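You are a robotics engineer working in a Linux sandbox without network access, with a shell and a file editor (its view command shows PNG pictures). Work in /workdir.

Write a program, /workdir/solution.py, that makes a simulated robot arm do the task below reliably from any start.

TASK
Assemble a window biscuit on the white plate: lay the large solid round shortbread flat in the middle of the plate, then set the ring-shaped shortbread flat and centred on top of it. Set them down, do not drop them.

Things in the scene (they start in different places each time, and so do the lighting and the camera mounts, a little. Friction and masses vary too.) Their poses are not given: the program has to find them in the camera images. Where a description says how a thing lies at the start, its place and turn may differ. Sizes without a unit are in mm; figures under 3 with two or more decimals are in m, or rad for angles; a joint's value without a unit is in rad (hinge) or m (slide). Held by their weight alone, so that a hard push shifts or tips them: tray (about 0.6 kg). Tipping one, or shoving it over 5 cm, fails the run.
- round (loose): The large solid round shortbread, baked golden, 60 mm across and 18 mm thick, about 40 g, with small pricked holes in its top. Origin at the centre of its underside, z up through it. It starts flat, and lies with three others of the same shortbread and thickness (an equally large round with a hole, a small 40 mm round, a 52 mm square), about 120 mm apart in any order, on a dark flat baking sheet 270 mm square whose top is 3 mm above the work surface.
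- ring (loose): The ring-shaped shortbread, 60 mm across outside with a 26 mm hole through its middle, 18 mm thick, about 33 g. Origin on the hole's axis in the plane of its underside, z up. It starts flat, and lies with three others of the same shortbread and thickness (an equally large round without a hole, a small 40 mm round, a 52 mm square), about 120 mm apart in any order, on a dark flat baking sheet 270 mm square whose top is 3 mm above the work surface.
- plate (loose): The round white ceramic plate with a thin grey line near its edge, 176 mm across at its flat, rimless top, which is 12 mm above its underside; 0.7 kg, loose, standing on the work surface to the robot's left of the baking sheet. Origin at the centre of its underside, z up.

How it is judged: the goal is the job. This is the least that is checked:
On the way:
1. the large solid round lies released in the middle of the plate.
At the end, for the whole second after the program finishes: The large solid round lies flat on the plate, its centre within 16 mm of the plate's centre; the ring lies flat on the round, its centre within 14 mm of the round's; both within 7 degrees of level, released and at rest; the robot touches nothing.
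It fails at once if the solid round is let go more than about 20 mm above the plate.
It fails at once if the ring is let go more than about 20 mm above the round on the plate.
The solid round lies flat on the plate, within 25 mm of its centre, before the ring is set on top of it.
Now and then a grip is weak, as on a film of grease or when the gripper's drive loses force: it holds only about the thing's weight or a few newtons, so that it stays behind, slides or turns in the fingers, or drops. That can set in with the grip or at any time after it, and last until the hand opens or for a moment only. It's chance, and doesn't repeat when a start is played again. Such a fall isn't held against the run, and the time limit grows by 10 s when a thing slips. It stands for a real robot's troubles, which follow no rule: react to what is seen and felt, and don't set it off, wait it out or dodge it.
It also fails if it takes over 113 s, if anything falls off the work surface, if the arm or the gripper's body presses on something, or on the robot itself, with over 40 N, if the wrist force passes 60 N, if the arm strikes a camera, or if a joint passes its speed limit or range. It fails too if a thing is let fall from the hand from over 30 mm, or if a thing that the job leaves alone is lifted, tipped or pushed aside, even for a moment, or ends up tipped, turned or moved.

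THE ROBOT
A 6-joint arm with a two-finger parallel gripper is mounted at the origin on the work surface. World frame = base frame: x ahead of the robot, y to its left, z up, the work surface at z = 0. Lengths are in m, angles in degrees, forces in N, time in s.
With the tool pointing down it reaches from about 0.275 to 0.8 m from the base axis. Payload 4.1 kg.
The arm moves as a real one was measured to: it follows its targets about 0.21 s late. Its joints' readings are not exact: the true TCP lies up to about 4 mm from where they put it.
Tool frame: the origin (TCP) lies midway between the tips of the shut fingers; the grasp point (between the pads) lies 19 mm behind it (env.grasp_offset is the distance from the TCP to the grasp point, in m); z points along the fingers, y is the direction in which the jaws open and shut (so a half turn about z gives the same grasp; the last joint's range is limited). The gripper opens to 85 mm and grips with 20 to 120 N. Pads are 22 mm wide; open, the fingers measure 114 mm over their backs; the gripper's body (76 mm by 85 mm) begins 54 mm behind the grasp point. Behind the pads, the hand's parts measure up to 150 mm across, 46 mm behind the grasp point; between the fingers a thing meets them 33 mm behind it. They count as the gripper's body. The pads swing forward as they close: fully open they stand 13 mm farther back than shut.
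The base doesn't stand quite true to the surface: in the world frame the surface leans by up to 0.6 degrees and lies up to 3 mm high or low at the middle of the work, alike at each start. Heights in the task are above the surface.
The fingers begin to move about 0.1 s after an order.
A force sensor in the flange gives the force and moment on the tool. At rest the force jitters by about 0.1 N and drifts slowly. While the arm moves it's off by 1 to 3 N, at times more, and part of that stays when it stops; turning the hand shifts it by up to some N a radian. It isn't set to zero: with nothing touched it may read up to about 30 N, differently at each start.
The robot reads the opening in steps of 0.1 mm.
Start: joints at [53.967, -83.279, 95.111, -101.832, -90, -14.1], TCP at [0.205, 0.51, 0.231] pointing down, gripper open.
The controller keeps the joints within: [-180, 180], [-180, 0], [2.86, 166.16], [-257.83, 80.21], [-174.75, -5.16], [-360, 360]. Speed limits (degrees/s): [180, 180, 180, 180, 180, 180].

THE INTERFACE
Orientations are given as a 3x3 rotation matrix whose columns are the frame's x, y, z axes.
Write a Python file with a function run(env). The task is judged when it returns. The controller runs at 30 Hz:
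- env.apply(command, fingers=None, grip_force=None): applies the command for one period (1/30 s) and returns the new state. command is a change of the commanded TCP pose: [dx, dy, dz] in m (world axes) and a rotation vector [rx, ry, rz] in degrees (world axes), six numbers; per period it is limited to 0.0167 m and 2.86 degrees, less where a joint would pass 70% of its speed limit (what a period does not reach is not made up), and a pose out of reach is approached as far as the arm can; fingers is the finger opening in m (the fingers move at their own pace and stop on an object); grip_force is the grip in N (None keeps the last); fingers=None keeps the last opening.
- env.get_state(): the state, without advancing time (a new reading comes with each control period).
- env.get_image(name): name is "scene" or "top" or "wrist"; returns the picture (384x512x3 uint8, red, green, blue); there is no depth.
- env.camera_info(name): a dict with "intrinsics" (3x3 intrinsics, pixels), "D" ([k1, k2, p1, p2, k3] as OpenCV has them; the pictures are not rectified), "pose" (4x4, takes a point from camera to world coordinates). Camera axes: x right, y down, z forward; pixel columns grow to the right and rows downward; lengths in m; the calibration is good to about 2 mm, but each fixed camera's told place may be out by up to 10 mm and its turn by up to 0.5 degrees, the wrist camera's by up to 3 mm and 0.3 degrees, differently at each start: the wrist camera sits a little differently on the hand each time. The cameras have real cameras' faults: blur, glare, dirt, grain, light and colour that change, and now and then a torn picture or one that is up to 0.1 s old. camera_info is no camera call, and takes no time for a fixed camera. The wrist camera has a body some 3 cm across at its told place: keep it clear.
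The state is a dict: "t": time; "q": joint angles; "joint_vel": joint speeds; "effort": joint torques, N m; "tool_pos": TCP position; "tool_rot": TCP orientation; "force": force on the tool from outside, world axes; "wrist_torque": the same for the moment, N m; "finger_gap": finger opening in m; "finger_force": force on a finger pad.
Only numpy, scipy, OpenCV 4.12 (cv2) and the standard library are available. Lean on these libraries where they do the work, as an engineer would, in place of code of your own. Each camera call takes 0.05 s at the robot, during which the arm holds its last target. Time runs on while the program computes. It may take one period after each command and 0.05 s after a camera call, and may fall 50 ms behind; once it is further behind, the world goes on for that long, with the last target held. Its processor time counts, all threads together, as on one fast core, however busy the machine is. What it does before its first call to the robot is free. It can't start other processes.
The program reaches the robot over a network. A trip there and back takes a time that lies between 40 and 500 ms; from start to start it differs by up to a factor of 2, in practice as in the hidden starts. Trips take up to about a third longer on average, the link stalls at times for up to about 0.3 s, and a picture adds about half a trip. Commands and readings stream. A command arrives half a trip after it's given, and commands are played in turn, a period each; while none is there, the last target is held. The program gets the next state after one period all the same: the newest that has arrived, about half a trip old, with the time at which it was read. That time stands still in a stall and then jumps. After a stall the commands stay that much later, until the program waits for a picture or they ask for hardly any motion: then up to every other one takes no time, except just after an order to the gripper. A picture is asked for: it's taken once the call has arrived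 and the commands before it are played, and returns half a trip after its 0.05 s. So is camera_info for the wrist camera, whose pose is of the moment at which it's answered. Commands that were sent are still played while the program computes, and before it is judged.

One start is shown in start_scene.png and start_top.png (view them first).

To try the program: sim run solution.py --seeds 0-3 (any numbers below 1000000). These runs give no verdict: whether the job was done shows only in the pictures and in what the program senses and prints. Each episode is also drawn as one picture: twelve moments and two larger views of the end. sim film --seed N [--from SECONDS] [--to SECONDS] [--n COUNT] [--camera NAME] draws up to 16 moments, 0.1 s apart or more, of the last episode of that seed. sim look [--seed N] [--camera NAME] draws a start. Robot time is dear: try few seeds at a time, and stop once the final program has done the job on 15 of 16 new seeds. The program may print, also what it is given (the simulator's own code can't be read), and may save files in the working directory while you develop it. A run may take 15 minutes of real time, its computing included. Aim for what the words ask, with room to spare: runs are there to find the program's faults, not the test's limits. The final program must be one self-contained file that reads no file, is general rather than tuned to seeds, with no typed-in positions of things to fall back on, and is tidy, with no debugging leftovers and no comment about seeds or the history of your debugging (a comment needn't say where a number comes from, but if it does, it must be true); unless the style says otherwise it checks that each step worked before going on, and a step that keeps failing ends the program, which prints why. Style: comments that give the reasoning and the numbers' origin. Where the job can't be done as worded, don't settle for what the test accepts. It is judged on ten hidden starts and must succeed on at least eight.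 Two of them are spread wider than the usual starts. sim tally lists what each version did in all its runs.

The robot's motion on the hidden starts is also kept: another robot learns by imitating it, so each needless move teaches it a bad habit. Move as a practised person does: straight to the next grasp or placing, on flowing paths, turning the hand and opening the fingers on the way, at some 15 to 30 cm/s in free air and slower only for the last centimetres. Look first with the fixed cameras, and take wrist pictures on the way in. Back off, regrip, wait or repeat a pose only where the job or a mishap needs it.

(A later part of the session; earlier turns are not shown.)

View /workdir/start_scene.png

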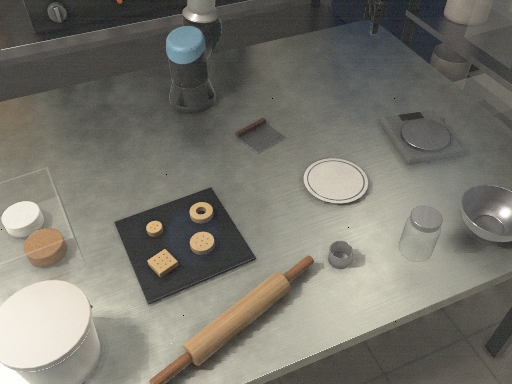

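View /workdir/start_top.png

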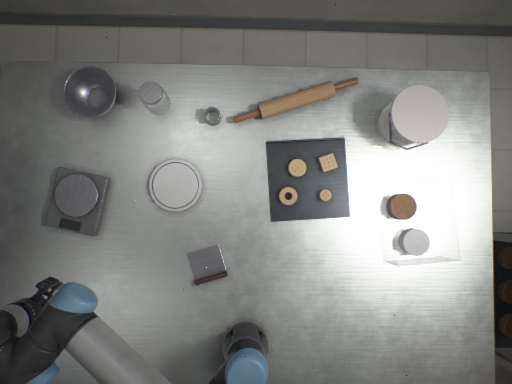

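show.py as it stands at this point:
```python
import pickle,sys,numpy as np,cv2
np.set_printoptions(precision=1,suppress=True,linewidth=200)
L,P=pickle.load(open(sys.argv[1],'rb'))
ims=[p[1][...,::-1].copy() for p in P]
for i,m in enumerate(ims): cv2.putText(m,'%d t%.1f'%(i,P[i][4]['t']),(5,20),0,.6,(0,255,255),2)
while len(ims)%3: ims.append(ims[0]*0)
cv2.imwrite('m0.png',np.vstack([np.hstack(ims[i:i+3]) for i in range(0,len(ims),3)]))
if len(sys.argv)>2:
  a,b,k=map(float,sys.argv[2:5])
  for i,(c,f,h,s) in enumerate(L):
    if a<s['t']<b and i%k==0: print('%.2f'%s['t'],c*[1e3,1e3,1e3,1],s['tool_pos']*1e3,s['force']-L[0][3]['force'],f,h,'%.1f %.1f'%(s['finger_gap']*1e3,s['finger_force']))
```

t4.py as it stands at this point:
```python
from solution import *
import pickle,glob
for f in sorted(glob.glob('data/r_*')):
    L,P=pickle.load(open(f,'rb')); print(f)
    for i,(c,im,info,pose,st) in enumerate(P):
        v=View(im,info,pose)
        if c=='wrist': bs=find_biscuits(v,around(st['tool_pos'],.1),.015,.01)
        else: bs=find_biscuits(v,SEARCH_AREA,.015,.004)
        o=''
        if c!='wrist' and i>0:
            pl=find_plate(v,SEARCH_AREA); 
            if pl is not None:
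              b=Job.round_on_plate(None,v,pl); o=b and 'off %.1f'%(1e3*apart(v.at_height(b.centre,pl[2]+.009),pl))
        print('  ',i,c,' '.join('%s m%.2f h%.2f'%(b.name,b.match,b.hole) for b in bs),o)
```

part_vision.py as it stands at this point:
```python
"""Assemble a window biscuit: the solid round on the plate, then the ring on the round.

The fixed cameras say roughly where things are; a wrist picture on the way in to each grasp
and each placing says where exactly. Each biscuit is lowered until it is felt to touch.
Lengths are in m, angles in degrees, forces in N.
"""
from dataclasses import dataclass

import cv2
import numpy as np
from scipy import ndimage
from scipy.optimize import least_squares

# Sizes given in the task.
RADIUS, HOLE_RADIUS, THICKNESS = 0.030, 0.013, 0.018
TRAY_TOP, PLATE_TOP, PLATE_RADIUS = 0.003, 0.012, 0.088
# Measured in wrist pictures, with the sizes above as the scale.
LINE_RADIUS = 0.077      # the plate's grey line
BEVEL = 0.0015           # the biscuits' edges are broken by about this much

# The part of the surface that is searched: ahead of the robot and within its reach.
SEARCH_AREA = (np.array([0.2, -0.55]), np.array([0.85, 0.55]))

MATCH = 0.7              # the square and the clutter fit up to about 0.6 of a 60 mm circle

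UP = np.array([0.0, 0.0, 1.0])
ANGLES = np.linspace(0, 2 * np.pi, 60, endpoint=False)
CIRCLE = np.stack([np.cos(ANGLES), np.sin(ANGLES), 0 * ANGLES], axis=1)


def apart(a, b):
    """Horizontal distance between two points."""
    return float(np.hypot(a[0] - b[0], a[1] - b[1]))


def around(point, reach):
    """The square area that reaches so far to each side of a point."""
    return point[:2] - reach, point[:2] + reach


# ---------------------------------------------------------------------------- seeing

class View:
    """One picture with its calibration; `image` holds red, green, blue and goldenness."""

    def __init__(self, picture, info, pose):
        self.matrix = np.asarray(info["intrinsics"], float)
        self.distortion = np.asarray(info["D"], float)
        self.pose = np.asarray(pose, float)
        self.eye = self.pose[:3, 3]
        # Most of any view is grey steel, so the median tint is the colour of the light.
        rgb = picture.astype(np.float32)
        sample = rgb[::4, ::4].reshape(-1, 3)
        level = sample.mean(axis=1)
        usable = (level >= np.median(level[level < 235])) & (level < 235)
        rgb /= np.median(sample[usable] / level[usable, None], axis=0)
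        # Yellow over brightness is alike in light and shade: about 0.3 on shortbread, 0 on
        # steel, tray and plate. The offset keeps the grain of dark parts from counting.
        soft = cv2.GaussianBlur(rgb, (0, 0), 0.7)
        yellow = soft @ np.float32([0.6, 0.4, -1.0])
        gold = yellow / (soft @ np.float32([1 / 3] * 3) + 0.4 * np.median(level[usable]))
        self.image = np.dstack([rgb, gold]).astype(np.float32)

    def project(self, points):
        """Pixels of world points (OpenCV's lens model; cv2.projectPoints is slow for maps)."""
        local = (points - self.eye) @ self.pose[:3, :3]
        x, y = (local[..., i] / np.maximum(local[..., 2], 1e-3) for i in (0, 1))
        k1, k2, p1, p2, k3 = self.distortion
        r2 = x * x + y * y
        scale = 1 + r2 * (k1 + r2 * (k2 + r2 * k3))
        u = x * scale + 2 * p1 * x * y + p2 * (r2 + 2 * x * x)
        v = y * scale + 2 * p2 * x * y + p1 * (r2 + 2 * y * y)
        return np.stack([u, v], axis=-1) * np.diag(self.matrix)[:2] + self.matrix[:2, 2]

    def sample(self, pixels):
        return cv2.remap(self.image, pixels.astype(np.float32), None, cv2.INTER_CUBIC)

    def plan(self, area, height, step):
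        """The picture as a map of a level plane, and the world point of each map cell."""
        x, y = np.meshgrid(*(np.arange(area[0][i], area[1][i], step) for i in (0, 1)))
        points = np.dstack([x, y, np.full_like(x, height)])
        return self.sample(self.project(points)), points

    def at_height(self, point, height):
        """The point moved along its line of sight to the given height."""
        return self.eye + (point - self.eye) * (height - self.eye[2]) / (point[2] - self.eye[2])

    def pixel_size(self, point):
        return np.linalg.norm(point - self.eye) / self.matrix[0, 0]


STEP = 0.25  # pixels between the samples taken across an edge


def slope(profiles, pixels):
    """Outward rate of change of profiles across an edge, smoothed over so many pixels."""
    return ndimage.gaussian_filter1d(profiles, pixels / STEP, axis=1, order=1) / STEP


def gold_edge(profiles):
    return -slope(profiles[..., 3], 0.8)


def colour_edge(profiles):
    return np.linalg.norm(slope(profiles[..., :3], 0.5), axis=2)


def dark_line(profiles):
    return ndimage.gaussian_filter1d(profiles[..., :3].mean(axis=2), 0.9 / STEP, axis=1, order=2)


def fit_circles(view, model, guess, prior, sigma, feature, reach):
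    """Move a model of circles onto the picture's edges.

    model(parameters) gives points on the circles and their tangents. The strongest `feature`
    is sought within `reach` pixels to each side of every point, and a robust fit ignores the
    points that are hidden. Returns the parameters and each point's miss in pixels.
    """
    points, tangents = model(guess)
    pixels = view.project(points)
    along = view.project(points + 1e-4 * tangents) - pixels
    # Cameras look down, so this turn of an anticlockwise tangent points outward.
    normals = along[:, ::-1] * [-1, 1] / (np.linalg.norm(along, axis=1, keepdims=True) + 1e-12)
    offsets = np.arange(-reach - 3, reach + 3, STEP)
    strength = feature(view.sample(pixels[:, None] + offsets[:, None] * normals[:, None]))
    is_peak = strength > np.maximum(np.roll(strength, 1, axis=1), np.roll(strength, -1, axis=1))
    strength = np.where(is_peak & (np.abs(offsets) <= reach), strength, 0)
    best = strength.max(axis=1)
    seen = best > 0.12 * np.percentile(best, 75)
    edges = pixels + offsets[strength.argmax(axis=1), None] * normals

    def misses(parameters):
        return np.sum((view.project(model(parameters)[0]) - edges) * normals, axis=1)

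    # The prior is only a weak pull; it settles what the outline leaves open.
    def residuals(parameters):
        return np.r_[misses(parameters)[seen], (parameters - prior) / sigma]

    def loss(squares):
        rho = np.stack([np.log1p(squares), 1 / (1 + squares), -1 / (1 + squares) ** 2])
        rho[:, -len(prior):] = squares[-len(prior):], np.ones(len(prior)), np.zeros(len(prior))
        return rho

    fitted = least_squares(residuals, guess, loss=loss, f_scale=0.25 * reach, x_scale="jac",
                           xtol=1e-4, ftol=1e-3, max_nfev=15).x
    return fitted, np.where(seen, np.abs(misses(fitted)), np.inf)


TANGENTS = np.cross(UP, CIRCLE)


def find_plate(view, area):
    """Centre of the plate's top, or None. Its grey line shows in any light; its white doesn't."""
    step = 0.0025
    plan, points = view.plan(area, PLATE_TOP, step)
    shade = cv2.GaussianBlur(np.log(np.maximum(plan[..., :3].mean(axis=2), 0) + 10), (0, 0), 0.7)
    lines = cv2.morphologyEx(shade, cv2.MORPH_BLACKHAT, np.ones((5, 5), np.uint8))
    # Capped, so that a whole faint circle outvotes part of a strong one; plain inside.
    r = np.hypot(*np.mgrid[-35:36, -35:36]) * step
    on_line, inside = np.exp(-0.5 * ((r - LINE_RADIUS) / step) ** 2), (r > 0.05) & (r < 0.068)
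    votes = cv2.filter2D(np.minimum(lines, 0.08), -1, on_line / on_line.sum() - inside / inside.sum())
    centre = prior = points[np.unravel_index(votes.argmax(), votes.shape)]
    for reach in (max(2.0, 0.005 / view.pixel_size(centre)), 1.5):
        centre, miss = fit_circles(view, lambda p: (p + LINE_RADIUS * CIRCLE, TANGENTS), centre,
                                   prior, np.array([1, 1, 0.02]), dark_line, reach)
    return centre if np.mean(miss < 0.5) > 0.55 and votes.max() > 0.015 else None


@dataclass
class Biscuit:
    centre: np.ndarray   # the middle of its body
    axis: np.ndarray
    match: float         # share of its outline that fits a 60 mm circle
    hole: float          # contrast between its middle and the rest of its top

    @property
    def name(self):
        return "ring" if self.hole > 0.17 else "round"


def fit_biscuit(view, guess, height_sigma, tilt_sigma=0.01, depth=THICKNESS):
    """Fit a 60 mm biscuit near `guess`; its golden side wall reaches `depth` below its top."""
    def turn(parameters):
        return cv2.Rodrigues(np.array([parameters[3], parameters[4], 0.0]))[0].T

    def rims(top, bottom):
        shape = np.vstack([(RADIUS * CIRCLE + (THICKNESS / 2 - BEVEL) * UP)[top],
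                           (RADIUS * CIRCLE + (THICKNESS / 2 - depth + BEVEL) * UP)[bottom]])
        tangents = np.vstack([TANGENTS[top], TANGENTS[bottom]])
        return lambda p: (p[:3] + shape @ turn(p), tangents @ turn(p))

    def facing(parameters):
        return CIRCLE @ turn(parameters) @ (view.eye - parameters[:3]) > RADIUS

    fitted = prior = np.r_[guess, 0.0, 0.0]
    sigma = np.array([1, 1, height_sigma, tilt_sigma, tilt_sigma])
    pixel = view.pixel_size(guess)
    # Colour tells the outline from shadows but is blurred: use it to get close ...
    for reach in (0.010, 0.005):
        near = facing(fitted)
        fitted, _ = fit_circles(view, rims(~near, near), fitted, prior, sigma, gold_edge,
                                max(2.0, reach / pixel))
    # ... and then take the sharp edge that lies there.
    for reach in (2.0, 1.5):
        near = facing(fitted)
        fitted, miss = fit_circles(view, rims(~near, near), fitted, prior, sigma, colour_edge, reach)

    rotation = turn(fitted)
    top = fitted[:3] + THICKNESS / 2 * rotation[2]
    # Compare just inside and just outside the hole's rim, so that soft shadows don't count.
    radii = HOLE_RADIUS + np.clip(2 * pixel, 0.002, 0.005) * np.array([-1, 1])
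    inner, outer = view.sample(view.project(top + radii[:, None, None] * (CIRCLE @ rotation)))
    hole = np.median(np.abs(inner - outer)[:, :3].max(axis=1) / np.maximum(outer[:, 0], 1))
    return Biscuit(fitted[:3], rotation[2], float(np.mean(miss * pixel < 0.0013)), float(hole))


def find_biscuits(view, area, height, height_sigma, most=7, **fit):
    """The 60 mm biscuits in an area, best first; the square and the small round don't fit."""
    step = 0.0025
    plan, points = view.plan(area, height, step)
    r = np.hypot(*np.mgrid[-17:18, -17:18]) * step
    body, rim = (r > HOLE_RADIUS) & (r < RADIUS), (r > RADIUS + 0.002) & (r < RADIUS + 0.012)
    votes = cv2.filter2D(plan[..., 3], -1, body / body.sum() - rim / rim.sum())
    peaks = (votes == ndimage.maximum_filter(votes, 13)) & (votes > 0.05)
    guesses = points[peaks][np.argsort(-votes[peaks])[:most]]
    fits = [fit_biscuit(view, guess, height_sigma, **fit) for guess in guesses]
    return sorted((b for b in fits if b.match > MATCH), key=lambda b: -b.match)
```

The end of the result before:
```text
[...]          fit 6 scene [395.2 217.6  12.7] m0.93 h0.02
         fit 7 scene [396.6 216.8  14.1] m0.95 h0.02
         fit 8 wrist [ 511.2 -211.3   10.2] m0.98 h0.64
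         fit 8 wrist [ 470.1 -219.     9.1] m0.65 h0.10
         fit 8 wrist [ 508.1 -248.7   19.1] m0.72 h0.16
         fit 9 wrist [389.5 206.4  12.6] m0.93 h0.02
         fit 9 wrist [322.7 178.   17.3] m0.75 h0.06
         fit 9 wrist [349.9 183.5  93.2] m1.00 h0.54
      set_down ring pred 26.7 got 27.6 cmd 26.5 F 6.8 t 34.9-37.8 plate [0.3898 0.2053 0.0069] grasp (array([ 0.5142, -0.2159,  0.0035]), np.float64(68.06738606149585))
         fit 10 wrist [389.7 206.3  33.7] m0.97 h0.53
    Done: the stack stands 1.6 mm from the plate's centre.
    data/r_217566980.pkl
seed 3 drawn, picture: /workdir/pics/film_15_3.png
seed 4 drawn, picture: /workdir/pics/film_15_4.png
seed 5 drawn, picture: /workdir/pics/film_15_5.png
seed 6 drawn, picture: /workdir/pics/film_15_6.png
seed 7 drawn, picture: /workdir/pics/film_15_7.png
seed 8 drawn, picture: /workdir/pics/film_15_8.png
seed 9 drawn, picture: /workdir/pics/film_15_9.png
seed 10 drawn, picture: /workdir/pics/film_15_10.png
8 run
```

```bash
cd /workdir; python3 show.py data/r_217566980.pkl 21.5 25 2; cp m0.png m1.png; python3 show.py data/r_217461569.pkl; cp m0.png m2.png; python3 show.py data/r_217485705.pkl
```

View /workdir/m0.png

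View /workdir/m1.png

View /workdir/m2.png

```text
21.57 [ 514.2 -215.9    3.5   68.1] [ 515.6 -215.8   51.9] [0.2 0.1 0.7] 0.078 None 78.0 0.0
21.64 [ 514.2 -215.9    3.5   68.1] [ 515.2 -215.9   43.3] [-1.7  0.1  0.5] 0.078 None 78.0 0.0
21.70 [ 514.2 -215.9    3.5   68.1] [ 514.9 -215.9   35.9] [-0.4  0.4 -1.8] 0.0 None 78.0 0.0
21.76 [ 514.2 -215.9    3.5   68.1] [ 514.6 -215.9   29.1] [-0.3  0.6 -0.6] 0.0 None 78.0 0.0
21.79 [ 514.2 -215.9    3.5   68.1] [ 514.5 -215.9   25.6] [-0.7  0.  -1.3] 0.0 None 78.0 0.0
21.91 [ 514.2 -215.9    3.5   68.1] [ 514.3 -215.9   15.6] [-0.2 -0.7  0. ] 0.0 None 78.0 0.0
21.98 [ 514.2 -215.9    3.5   68.1] [ 514.3 -215.9   11.2] [-1.  -0.7  0.1] 0.0 None 78.0 0.0
22.02 [ 514.2 -215.9    3.5   68.1] [ 514.2 -215.9    9.6] [-0.4 -0.5 -1. ] 0.0 None 78.0 0.0
22.10 [ 514.2 -215.9    3.5   68.1] [ 514.2 -215.8    6.6] [-0.7 -0.4  0.3] 0.0 None 78.0 0.0
22.18 [ 514.2 -215.9    3.5   68.1] [ 514.1 -215.8    5.1] [-0.  -0.7  0.2] 0.0 None 78.0 0.0
22.25 [ 514.2 -215.9    3.5   68.1] [ 514.1 -215.8    4.3] [-0.4 -0.4  0.4] 0.0 None 78.0 0.0
22.32 [ 514.2 -215.9    3.5   68.1] [ 514.2 -215.9    4. ] [-0.4 -0.3  0.1] 0.0 None 73.5 0.0
22.38 [ 514.2 -215.9    3.5   68.1] [ 514.2 -215.9    3.8] [ 0.3 -0.5  0.9] 0.0 None 64.1 0.0
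22.45 [ 514.2 -215.9    3.5   68.1] [ 514.3 -216.     3.9] [-0.4 -0.3  3.8] 0.0 None 57.8 21.9
22.51 [ 514.2 -215.9    3.7   68.1] [ 514.3 -216.     3.9] [-1.1  0.3  5. ] 0.0 ring 57.8 21.9
22.56 [ 514.2 -215.9    5.    68.1] [ 514.3 -216.     3.9] [-1.1  0.3  5.5] 0.0 ring 57.8 21.9
22.62 [ 514.2 -215.9    8.7   68.1] [ 514.3 -216.     3.8] [-0.3 -0.3  2.8] 0.0 ring 57.8 22.6
22.71 [ 514.2 -215.9   15.6   68.1] [ 514.2 -215.9    3.6] [-0.3 -0.4  0.4] 0.0 ring 58.3 5.5
22.76 [ 514.2 -215.9   25.9   68.1] [ 514.2 -215.9    3.6] [-0.3  0.2  0.5] 0.0 ring 58.4 1.3
22.85 [ 514.2 -215.8   38.4   68.1] [ 514.2 -215.9    3.5] [-0.4 -0.2  0.6] 0.0 ring 58.4 1.1
22.89 [ 513.9 -215.1   51.6   68.1] [ 514.2 -215.9    3.5] [-0.3  0.2  0.5] 0.0 ring 58.4 1.0
22.98 [ 512.8 -212.2   63.2   68.1] [ 514.2 -215.9    3.5] [-0.2 -0.1  0.5] 0.0 ring 58.4 1.0
23.03 [ 510.3 -205.5   71.9   68.1] [ 514.2 -215.9    3.5] [-0.6 -0.1  0.7] 0.0 ring 58.4 1.0
23.09 [ 506.2 -194.7   77.3   68.1] [ 514.2 -215.9    3.5] [-0.3 -0.5  0.4] 0.0 ring 58.4 1.0
23.18 [ 500.8 -180.1   79.9   68.1] [ 514.1 -215.8    3.9] [-0.6  0.1  0.2] 0.0 ring 58.4 0.8
23.25 [ 494.5 -163.3   80.7   68.1] [ 514.1 -215.8    5. ] [-0.5 -0.7 -0.4] 0.0 ring 58.4 0.8
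23.30 [ 488.  -145.9   80.9   68.1] [ 514.1 -215.8    7. ] [-0.3 -0.4 -0.7] 0.0 ring 58.4 0.9
23.38 [ 481.4 -128.4   81.2   68.1] [ 514.  -215.8   13. ] [-1.4  0.3 -0.8] 0.0 ring 58.4 1.0
23.45 [ 474.8 -110.9   81.4   68.1] [ 514.2 -215.9   20. ] [-0.7 -0.4 -0.6] 0.0 ring 54.8 0.0
23.52 [466.6 -89.   81.5  68.1] [ 514.2 -215.8   28.3] [-0.6  0.6  0. ] 0.078 None 44.7 0.0
23.57 [463.9 -81.7  81.5  68.1] [ 514.2 -215.6   35.8] [0.5 0.1 0.3] 0.078 None 36.9 0.0
23.68 [463.4 -80.2  81.5  68.1] [ 513.2 -212.6   52.8] [ 0.8 -0.4  0.2] 0.078 None 19.7 0.0
23.70 [463.4 -80.2  81.6  68.1] [ 512.6 -211.1   56.5] [0.6 0.4 0.2] 0.078 None 15.6 0.0
23.81 [463.4 -80.2  81.9  68.1] [ 508.4 -199.4   69.2] [-0.6 -0.9 -0.1] 0.078 None 0.4 0.0
23.86 [463.4 -80.2  82.6  68.1] [ 505.4 -191.2   73.2] [ 0.1 -0.5  1.2] 0.078 None 0.0 0.0
23.95 [463.4 -80.2  83.5  68.1] [ 498.5 -172.3   77.6] [-1.  -0.  -0.5] 0.078 None 0.0 0.0
24.01 [463.4 -80.2  84.3  68.1] [ 493.6 -158.7   79.2] [-0.5 -0.9  0.4] 0.078 None 0.0 0.0
24.08 [463.4 -80.2  84.8  68.1] [ 486.8 -140.2   80.4] [-0.1 -0.   0.3] 0.078 None 0.0 0.0
24.15 [463.4 -80.2  85.   68.1] [ 480.6 -123.6   81.1] [-0.2  0.   0.2] 0.078 None 1.4 0.0
24.16 [463.4 -80.2  85.   68.1] [ 479.9 -121.6   81.1] [0.1 0.6 0.3] 0.078 None 2.5 0.0
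24.23 [463.4 -80.2  85.   68.1] [ 474.4 -107.1   81.4] [-1.4  1.5  0.7] 0.078 None 12.1 0.0
24.31 [463.4 -80.2  85.   68.1] [469.2 -94.1  81.6] [0.2 0.5 0.7] 0.078 None 24.6 0.0
24.36 [463.4 -80.2  85.   68.1] [467.2 -89.2  81.6] [-0.1  0.3  0.5] 0.078 None 32.1 0.0
24.45 [463.4 -80.2  85.   68.1] [465.1 -84.1  81.7] [-0.3  0.4  0.8] 0.078 None 45.7 0.0
24.52 [463.4 -80.2  85.   68.1] [464.3 -82.3  82. ] [-0.4 -1.  -0.3] 0.078 None 55.6 0.0
24.56 [463.4 -80.2  85.   68.1] [464.  -81.6  82.3] [-0.4 -0.1  0.1] 0.078 None 61.7 0.0
```

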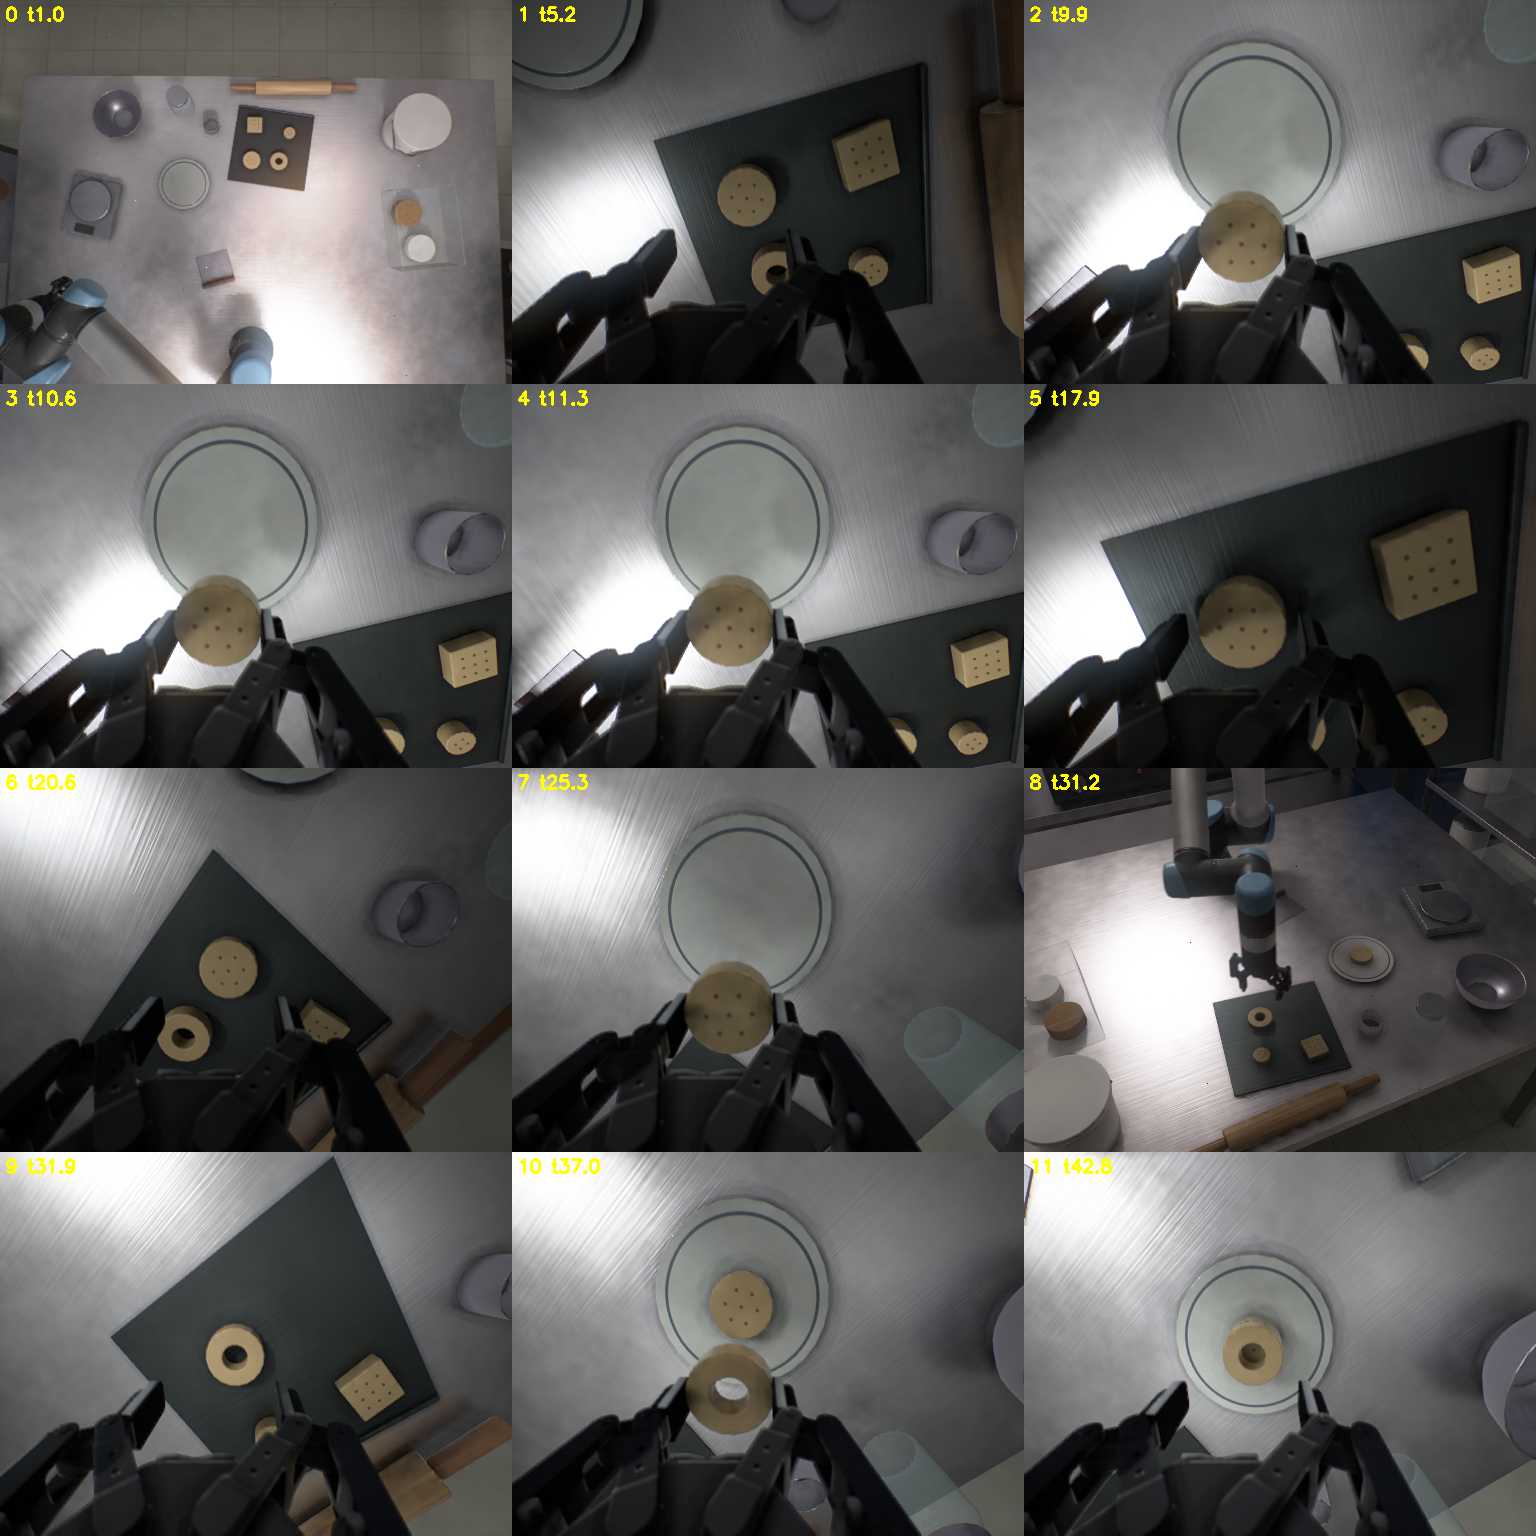

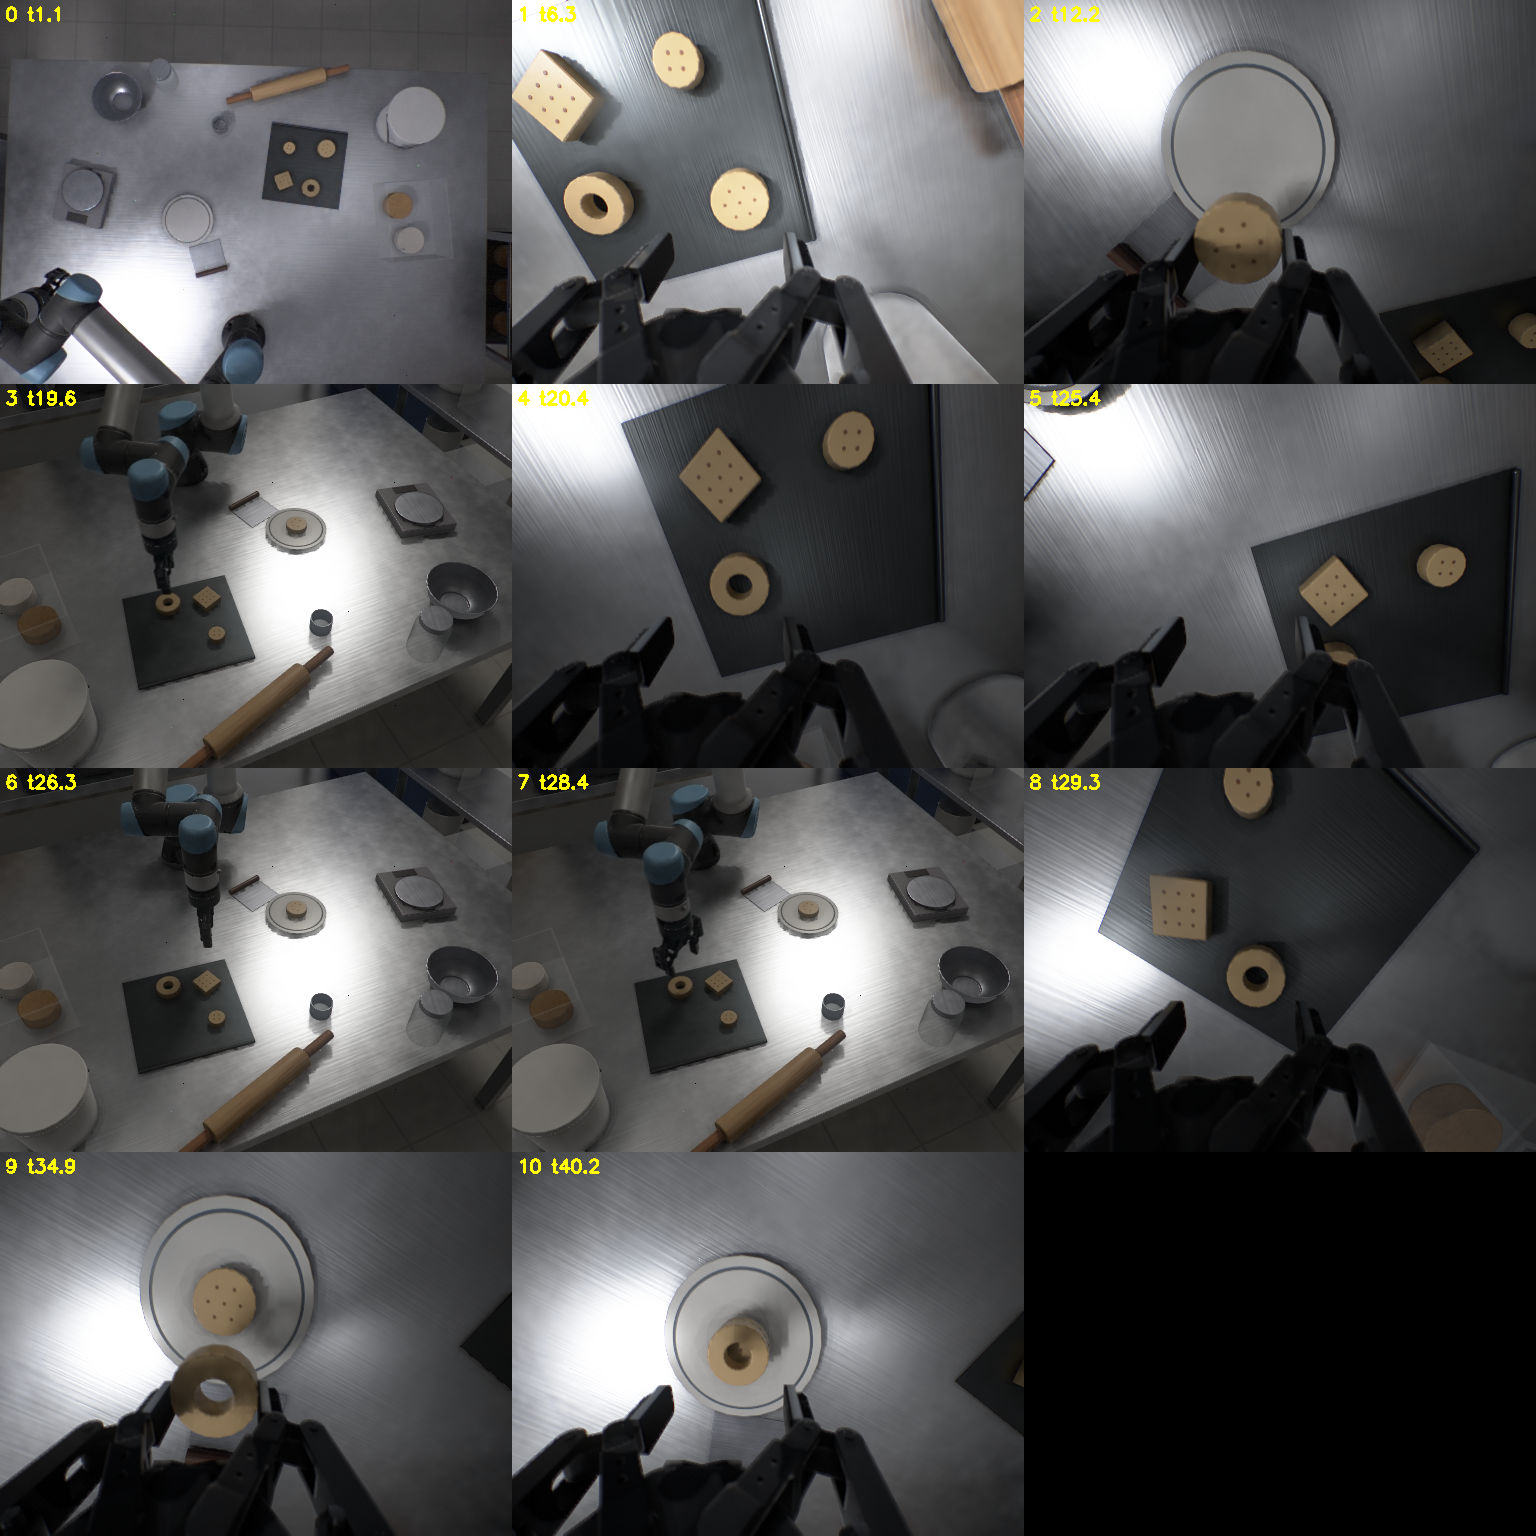

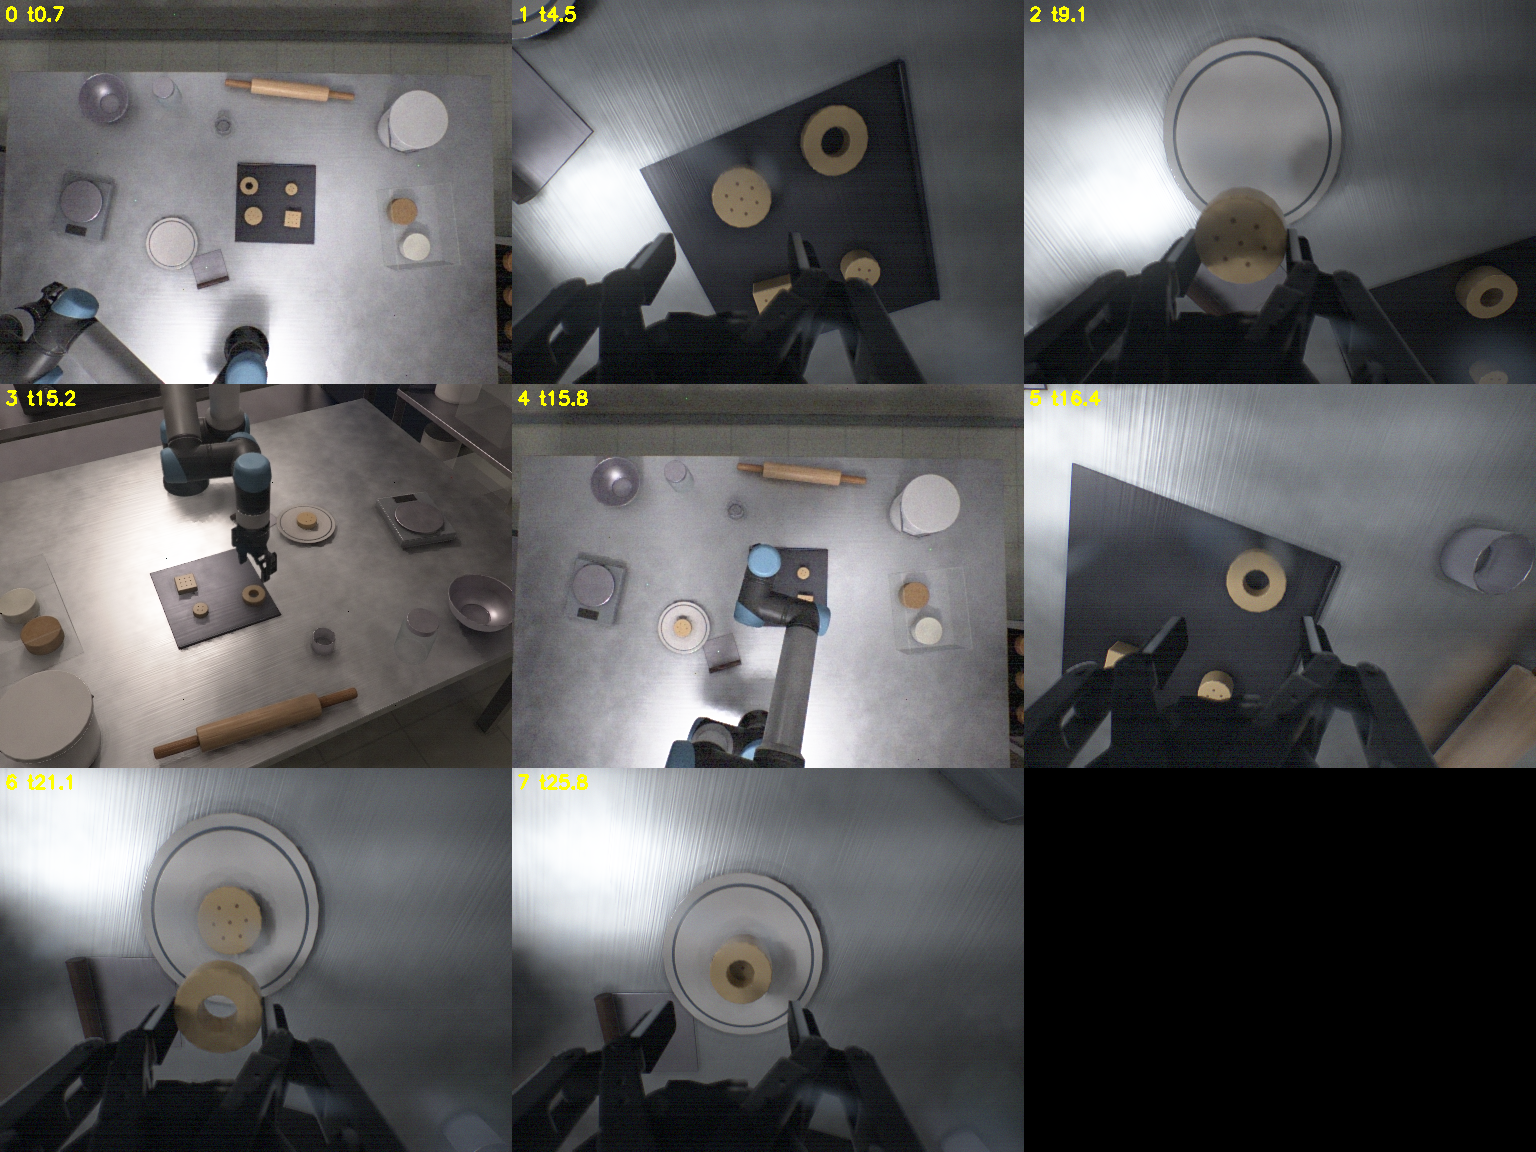

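```bash
cd /workdir; python3 - <<'E'
s=open('part_vision.py').read()
a=s.index('def find_plate'); 
new='''def find_plate(view, area):
    """Centre of the plate's top, or None. Its grey line shows in any light; its white doesn't."""
    step = 0.0025
    plan, points = view.plan(area, PLATE_TOP, step)
    shade = cv2.GaussianBlur(np.log(np.maximum(plan[..., :3].mean(axis=2), 0) + 10), (0, 0), 0.7)
    lines = cv2.morphologyEx(shade, cv2.MORPH_BLACKHAT, np.ones((5, 5), np.uint8))
    # Capped, so that a whole faint circle outvotes part of a strong one.
    lines = np.minimum(lines, 0.08)
    r = np.hypot(*np.mgrid[-35:36, -35:36]) * step
    inside = (r > 0.05) & (r < 0.066)
    # A few millimetres' error in height change the line's size in a close picture.
    scales = (0.94, 0.97, 1.0, 1.03)
    on_line = [np.exp(-0.5 * ((r - scale * LINE_RADIUS) / step) ** 2) for scale in scales]
    votes = np.array([cv2.filter2D(lines, -1, k / k.sum() - inside / inside.sum()) for k in on_line])
    size, row, column = np.unravel_index(votes.argmax(), votes.shape)
    centre = view.eye + (points[row, column] - view.eye) / scales[size]
    for reach in (max(2.0, 0.004 / view.pixel_size(centre)), 1.5):
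        centre, miss = fit_circles(view, lambda p: (p + LINE_RADIUS * CIRCLE, TANGENTS), centre,
                                   centre, np.ones(3), dark_line, reach)
    return centre if np.mean(miss < 0.5) > 0.55 and votes.max() > 0.015 else None


@dataclass
class Biscuit:
    centre: np.ndarray   # the middle of its body
    match: float         # share of its outline that is the golden edge of a circle
    hole: float          # contrast between its middle and the rest of its top

    @property
    def name(self):
        return "ring" if self.hole > 0.15 else "round"


def fit_biscuit(view, guess, depth=THICKNESS):
    """Fit a level 60 mm biscuit near `guess`; its golden wall reaches `depth` below its top."""
    top_rim = RADIUS * CIRCLE + (THICKNESS / 2 - BEVEL) * UP
    bottom_rim = RADIUS * CIRCLE + (THICKNESS / 2 - depth + BEVEL) * UP
    near = CIRCLE @ (view.eye - guess) > RADIUS     # where the wall faces the camera
    outline = np.where(near[:, None], bottom_rim, top_rim)
    pixel = view.pixel_size(guess)

    def fit(centre, shape, tangents, feature, reach):
        return fit_circles(view, lambda p: (p + shape, tangents), centre, guess,
                           np.array([1, 1, 0.03]), feature, reach)

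    # Colour tells the outline from shadows but is blurred: use it to get close ...
    centre = guess
    for reach in (0.010, 0.005):
        centre, _ = fit(centre, outline, TANGENTS, gold_edge, max(2.0, reach / pixel))
    # ... and then take the sharp edge that lies there. On the near side that may be either rim,
    # as a shaded wall can vanish against the tray, so the far side goes first.
    centre, _ = fit(centre, top_rim[~near], TANGENTS[~near], colour_edge, 2.0)
    centre, miss = fit(centre, np.vstack([top_rim, bottom_rim[near]]),
                       np.vstack([TANGENTS, TANGENTS[near]]), colour_edge, 1.5)
    on_top = miss[:len(CIRCLE)] * pixel < 0.0014
    on_top[near] |= miss[len(CIRCLE):] * pixel < 0.0014

    margin = np.clip(2 * pixel, 0.002, 0.005) * CIRCLE
    hole_rim = HOLE_RADIUS * CIRCLE + THICKNESS / 2 * UP
    in_hole, by_hole, inside, outside = view.sample(view.project(centre + np.array(
        [hole_rim - margin, hole_rim + margin, top_rim - 1.5 * margin, outline + 1.5 * margin])))
    golden = inside[:, 3] - outside[:, 3] > max(0.04, 0.3 * np.percentile(inside[:, 3], 75))
    # Taken close to both sides of the hole's rim, so that soft shadows don't count.
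    hole = np.median(np.abs(in_hole - by_hole)[:, :3].max(axis=1) / np.maximum(by_hole[:, 0], 1))
    return Biscuit(centre, float(np.mean(on_top & golden)), float(hole))


def find_biscuits(view, area, height, most=7):
    """The 60 mm biscuits lying in an area at about that height, the best match first."""
    step = 0.0025
    plan, points = view.plan(area, height, step)
    r = np.hypot(*np.mgrid[-17:18, -17:18]) * step
    body, rim = (r > HOLE_RADIUS) & (r < RADIUS), (r > RADIUS + 0.002) & (r < RADIUS + 0.012)
    votes = cv2.filter2D(plan[..., 3], -1, body / body.sum() - rim / rim.sum())
    peaks = (votes == ndimage.maximum_filter(votes, 13)) & (votes > 0.05)
    fits = [fit_biscuit(view, guess) for guess in points[peaks][np.argsort(-votes[peaks])[:most]]]
    # A smaller or larger circle would pass for one much farther off or nearer.
    fits = [b for b in fits if 0.8 < (view.eye[2] - b.centre[2]) / (view.eye[2] - height) < 1.1]
    return sorted((b for b in fits if b.match > MATCH), key=lambda b: -b.match)
'''
open('part_vision.py','w').write(s[:a]+new)
E
cat > t4.py <<'E'
import part_vision as pv
from part_vision import *
pv.MATCH=.45
import pickle,glob,sys
for f in sorted(glob.glob('data/r_*')):
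    L,P=pickle.load(open(f,'rb')); print(f)
    for i,(c,im,info,pose,st) in enumerate(P):
        v=View(im,info,pose); area=around(st['tool_pos'],.15) if c=='wrist' else SEARCH_AREA
        bs=find_biscuits(v,area,.015); pl=find_plate(v,area); o=''
        if pl is not None:
            o='PL z%.1f'%(pl[2]*1e3)
            b=min(bs,key=lambda b:apart(b.centre,pl),default=None)
            if b and i>2: o+=' off %.1f'%(1e3*apart(v.at_height(b.centre,pl[2]+.009),pl))
        if c=='wrist' and st['finger_gap']<.065:
            b=fit_biscuit(v,st['tool_pos']+.0075*UP); o+=' HELD %.1f m%.2f'%(1e3*(b.centre-st['tool_pos'])[2],b.match)
        if i==len(P)-1:
            b=fit_biscuit(v,np.r_[st['tool_pos'][:2],pl[2]+.027],.036); o+=' STACK %.1f m%.2f h%.2f'%(1e3*(b.centre-pl)[2],b.match,b.hole)
        print('  ',i,c,' | '.join('%s z%.1f m%.2f h%.2f'%(b.name,b.centre[2]*1e3,b.match,b.hole) for b in bs),o)
E
python3 t4.py
python3 - <<'E'
import pickle,cv2,numpy as np,glob
o=[]
for f in sorted(glob.glob('/workdir/data/r_*')):
    L,P=pickle.load(open(f,'rb')); c=P[-1][1][140:260,170:290,::-1].astype(np.float32); o.append(cv2.resize(np.clip(c*230/np.percentile(c,99),0,255).astype(np.uint8),None,fx=3,fy=3,interpolation=cv2.INTER_CUBIC))
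o.append(o[0]*0)
cv2.imwrite('/workdir/m0.png',np.vstack([np.hstack(o[i:i+4]) for i in (0,4,8)]))
E
```

View /workdir/m0.png

```text
data/r_217360523.pkl
   0 top round z18.9 m1.00 h0.02 | ring z22.6 m0.92 h0.81 PL z6.4
   1 wrist round z8.3 m1.00 h0.01 
   2 wrist  PL z7.0 HELD 6.9 m1.00
   3 scene round z13.3 m0.98 h0.01 | ring z11.8 m0.88 h0.63 | round z0.2 m0.50 h0.06 PL z1.8 off 1.0
   4 wrist ring z11.6 m1.00 h0.49 
   5 wrist round z13.1 m1.00 h0.01 PL z6.9 off 1.5 HELD 7.4 m0.95
   6 wrist ring z34.0 m1.00 h0.37 PL z7.2 off 5.0 STACK 24.9 m1.00 h0.35
data/r_217364250.pkl
   0 top round z1.2 m1.00 h0.01 | ring z5.5 m1.00 h0.70 PL z-5.2
   1 wrist ring z10.4 m1.00 h0.53 | round z9.6 m0.90 h0.06 
   2 wrist  PL z8.1 HELD 7.3 m1.00
   3 scene ring z-0.1 m1.00 h0.66 | round z7.3 m0.98 h0.01 | round z-1.6 m0.52 h0.03 | round z12.0 m0.48 h0.10 PL z-4.0 off 0.6
   4 wrist ring z11.1 m0.92 h0.61 
   5 wrist round z13.6 m1.00 h0.02 | round z25.7 m0.63 h0.04 PL z8.1 off 0.6 HELD 6.8 m0.97
   6 wrist ring z34.9 m0.97 h0.46 PL z8.5 off 6.4 STACK 25.7 m1.00 h0.44
data/r_217365008.pkl
   0 top ring z17.1 m1.00 h0.78 | round z10.8 m1.00 h0.01 PL z-1.5
   1 wrist round z15.0 m0.92 h0.00 | ring z10.9 m0.85 h0.51 | round z5.3 m0.57 h0.00 
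   2 wrist  PL z7.8 HELD 7.0 m0.95
   3 scene round z25.1 m1.00 h0.04 | ring z21.4 m0.98 h0.64 | round z3.6 m0.53 h0.04 PL z12.7 off 1.3
   4 wrist ring z12.7 m1.00 h0.57 
   5 wrist round z15.9 m1.00 h0.02 PL z7.8 off 0.8 HELD 6.9 m0.95
   6 wrist ring z32.7 m0.98 h0.40 PL z8.0 off 6.7 STACK 25.6 m1.00 h0.41
data/r_217461569.pkl
   0 top round z13.3 m1.00 h0.03 | ring z14.2 m1.00 h0.81 PL z0.1
   1 wrist round z9.9 m1.00 h0.05 | ring z10.7 m1.00 h0.63 
   2 wrist  PL z10.4 HELD 11.9 m0.97
   3 scene ring z1.4 m1.00 h0.58 | round z12.9 m0.88 h0.01 | round z-0.6 m0.57 h0.02 PL z2.8 off 2.1
   4 top round z35.1 m0.62 h0.02 PL z0.3 off 3.6
   5 wrist ring z11.0 m1.00 h0.64 
   6 wrist round z15.4 m0.98 h0.06 PL z10.3 off 1.7 HELD 8.0 m0.98
   7 wrist ring z34.3 m1.00 h0.44 PL z10.7 off 6.4 STACK 24.5 m1.00 h0.44
data/r_217462039.pkl
   0 top ring z17.2 m1.00 h0.77 | round z10.0 m0.98 h0.01 | round z11.1 m0.48 h0.04 PL z-8.1
   1 wrist round z8.1 m1.00 h0.02 | ring z11.2 m0.63 h0.66 
   2 wrist  PL z5.8 HELD 5.8 m0.92
   3 scene ring z15.6 m0.92 h0.75 | round z22.7 m0.92 h0.03 | round z7.8 m0.48 h0.04 PL z1.1 off 1.5
   4 top round z44.1 m0.63 h0.01 PL z-7.8 off 3.7
   5 wrist ring z8.1 m1.00 h0.64 
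   6 wrist round z13.0 m1.00 h0.01 PL z5.7 off 0.4 HELD 6.2 m0.95
   7 wrist ring z33.0 m0.93 h0.46 PL z6.0 off 6.3 STACK 25.5 m1.00 h0.46
data/r_217464147.pkl
   0 top round z24.2 m0.93 h0.01 | ring z17.7 m0.87 h0.79 | round z50.0 m0.67 h0.00 PL z0.5
   1 wrist round z12.4 m0.98 h0.01 | ring z14.2 m0.87 h0.45 
   2 wrist  PL z9.3 HELD 6.5 m1.00
   3 scene ring z11.1 m0.88 h0.66 | round z22.2 m0.88 h0.01 PL z-7.6 off 1.0
   4 top round z36.7 m0.72 h0.02 | ring z3.6 m0.70 h0.83 | round z51.1 m0.65 h0.00 PL z0.4 off 4.4
   5 wrist ring z13.1 m1.00 h0.50 
   6 wrist round z17.1 m1.00 h0.01 PL z9.3 off 0.5 HELD 8.0 m0.95
   7 wrist ring z37.0 m0.98 h0.40 PL z9.6 off 6.6 STACK 25.9 m1.00 h0.39
data/r_217485705.pkl
   0 top round z11.9 m1.00 h0.01 | ring z7.5 m1.00 h0.70 PL z-13.4
   1 wrist round z5.9 m1.00 h0.02 | ring z12.0 m0.48 h0.92 
   2 wrist  PL z5.0 HELD 5.0 m1.00
   3 wrist  PL z4.9 HELD 4.9 m1.00
   4 wrist  PL z5.0 HELD 5.0 m1.00
   5 wrist round z8.0 m0.93 h0.12 
   6 wrist ring z8.6 m0.92 h0.65 | round z7.0 m0.90 h0.01 
   7 wrist  PL z4.9 HELD 7.3 m1.00
   8 scene ring z9.4 m1.00 h0.65 | round z24.3 m0.95 h0.02 PL z10.4 off 0.8
   9 wrist ring z7.2 m1.00 h0.66 
   10 wrist round z13.8 m0.98 h0.02 PL z5.0 off 0.6 HELD 4.7 m1.00
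   11 wrist ring z30.9 m0.93 h0.47 PL z5.0 off 8.3 STACK 25.4 m1.00 h0.45
data/r_217507552.pkl
   0 top round z9.9 m1.00 h0.01 | ring z5.7 m1.00 h0.78 PL z-3.9
   1 wrist round z11.4 m1.00 h0.01 | ring z9.1 m1.00 h0.56 
   2 wrist  PL z8.1 HELD 6.1 m0.95
   3 scene round z35.4 m0.88 h0.01 | ring z12.4 m0.87 h0.60 PL z6.9 off 0.7
   4 top round z40.1 m0.68 h0.01 PL z-3.5 off 2.1
   5 wrist ring z10.4 m1.00 h0.55 
   6 wrist round z15.4 m1.00 h0.01 PL z8.2 off 0.4 HELD 6.1 m0.87
   7 wrist ring z33.0 m0.92 h0.39 PL z8.7 off 7.7 STACK 25.8 m1.00 h0.41
data/r_217510076.pkl
   0 top ring z12.3 m1.00 h0.68 | round z8.9 m0.98 h0.02 PL z1.6
   1 wrist round z8.7 m0.98 h0.01 | ring z9.3 m0.78 h0.61 
   2 wrist  PL z8.4 HELD 7.1 m1.00
   3 scene round z8.8 m1.00 h0.01 | ring z6.4 m0.93 h0.64 | round z-3.3 m0.48 h0.03 PL z-10.1 off 1.5
   4 wrist ring z10.7 m1.00 h0.67 
   5 wrist round z15.0 m1.00 h0.05 PL z8.5 off 1.7 HELD 7.5 m1.00
   6 wrist ring z36.9 m0.97 h0.53 PL z9.4 off 4.8 STACK 23.4 m0.97 h0.52
data/r_217513216.pkl
   0 top ring z15.4 m1.00 h0.78 | round z6.4 m0.90 h0.03 PL z-2.5
   1 wrist round z8.8 m1.00 h0.02 | ring z12.5 m1.00 h0.58 
   2 wrist  PL z7.7 HELD 7.5 m1.00
   3 scene round z25.9 m0.95 h0.01 | ring z23.0 m0.47 h0.38 PL z4.6 off 1.9
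   4 wrist ring z11.1 m1.00 h0.61 
   5 wrist round z13.3 m1.00 h0.02 PL z7.9 off 1.4 HELD 7.6 m0.97
   6 wrist ring z34.3 m1.00 h0.34 PL z7.7 off 5.3 STACK 25.5 m1.00 h0.31
data/r_217566980.pkl
   0 top ring z4.3 m1.00 h0.71 | round z4.5 m0.90 h0.02 PL z-0.7
   1 wrist round z8.0 m1.00 h0.01 | ring z11.7 m1.00 h0.56 
   2 wrist  PL z6.9 HELD 6.7 m1.00
   3 scene round z17.4 m1.00 h0.02 | ring z10.2 m0.90 h0.61 | round z15.5 m0.60 h0.03 PL z3.0 off 1.1
   4 wrist ring z9.9 m1.00 h0.63 
   5 wrist  
   6 scene ring z10.4 m1.00 h0.64 | round z18.3 m0.98 h0.02 | round z14.2 m0.53 h0.04 PL z3.4 off 1.2
   7 scene ring z10.9 m1.00 h0.63 | round z17.8 m1.00 h0.03 | round z19.2 m0.58 h0.03 | round z6.2 m0.52 h0.08 PL z3.4 off 1.2
   8 wrist ring z9.9 m1.00 h0.64 
   9 wrist round z12.1 m1.00 h0.02 PL z6.8 off 1.0 HELD 7.2 m1.00
   10 wrist ring z33.7 m0.98 h0.55 PL z7.3 off 7.1 STACK 26.5 m0.97 h0.53
```

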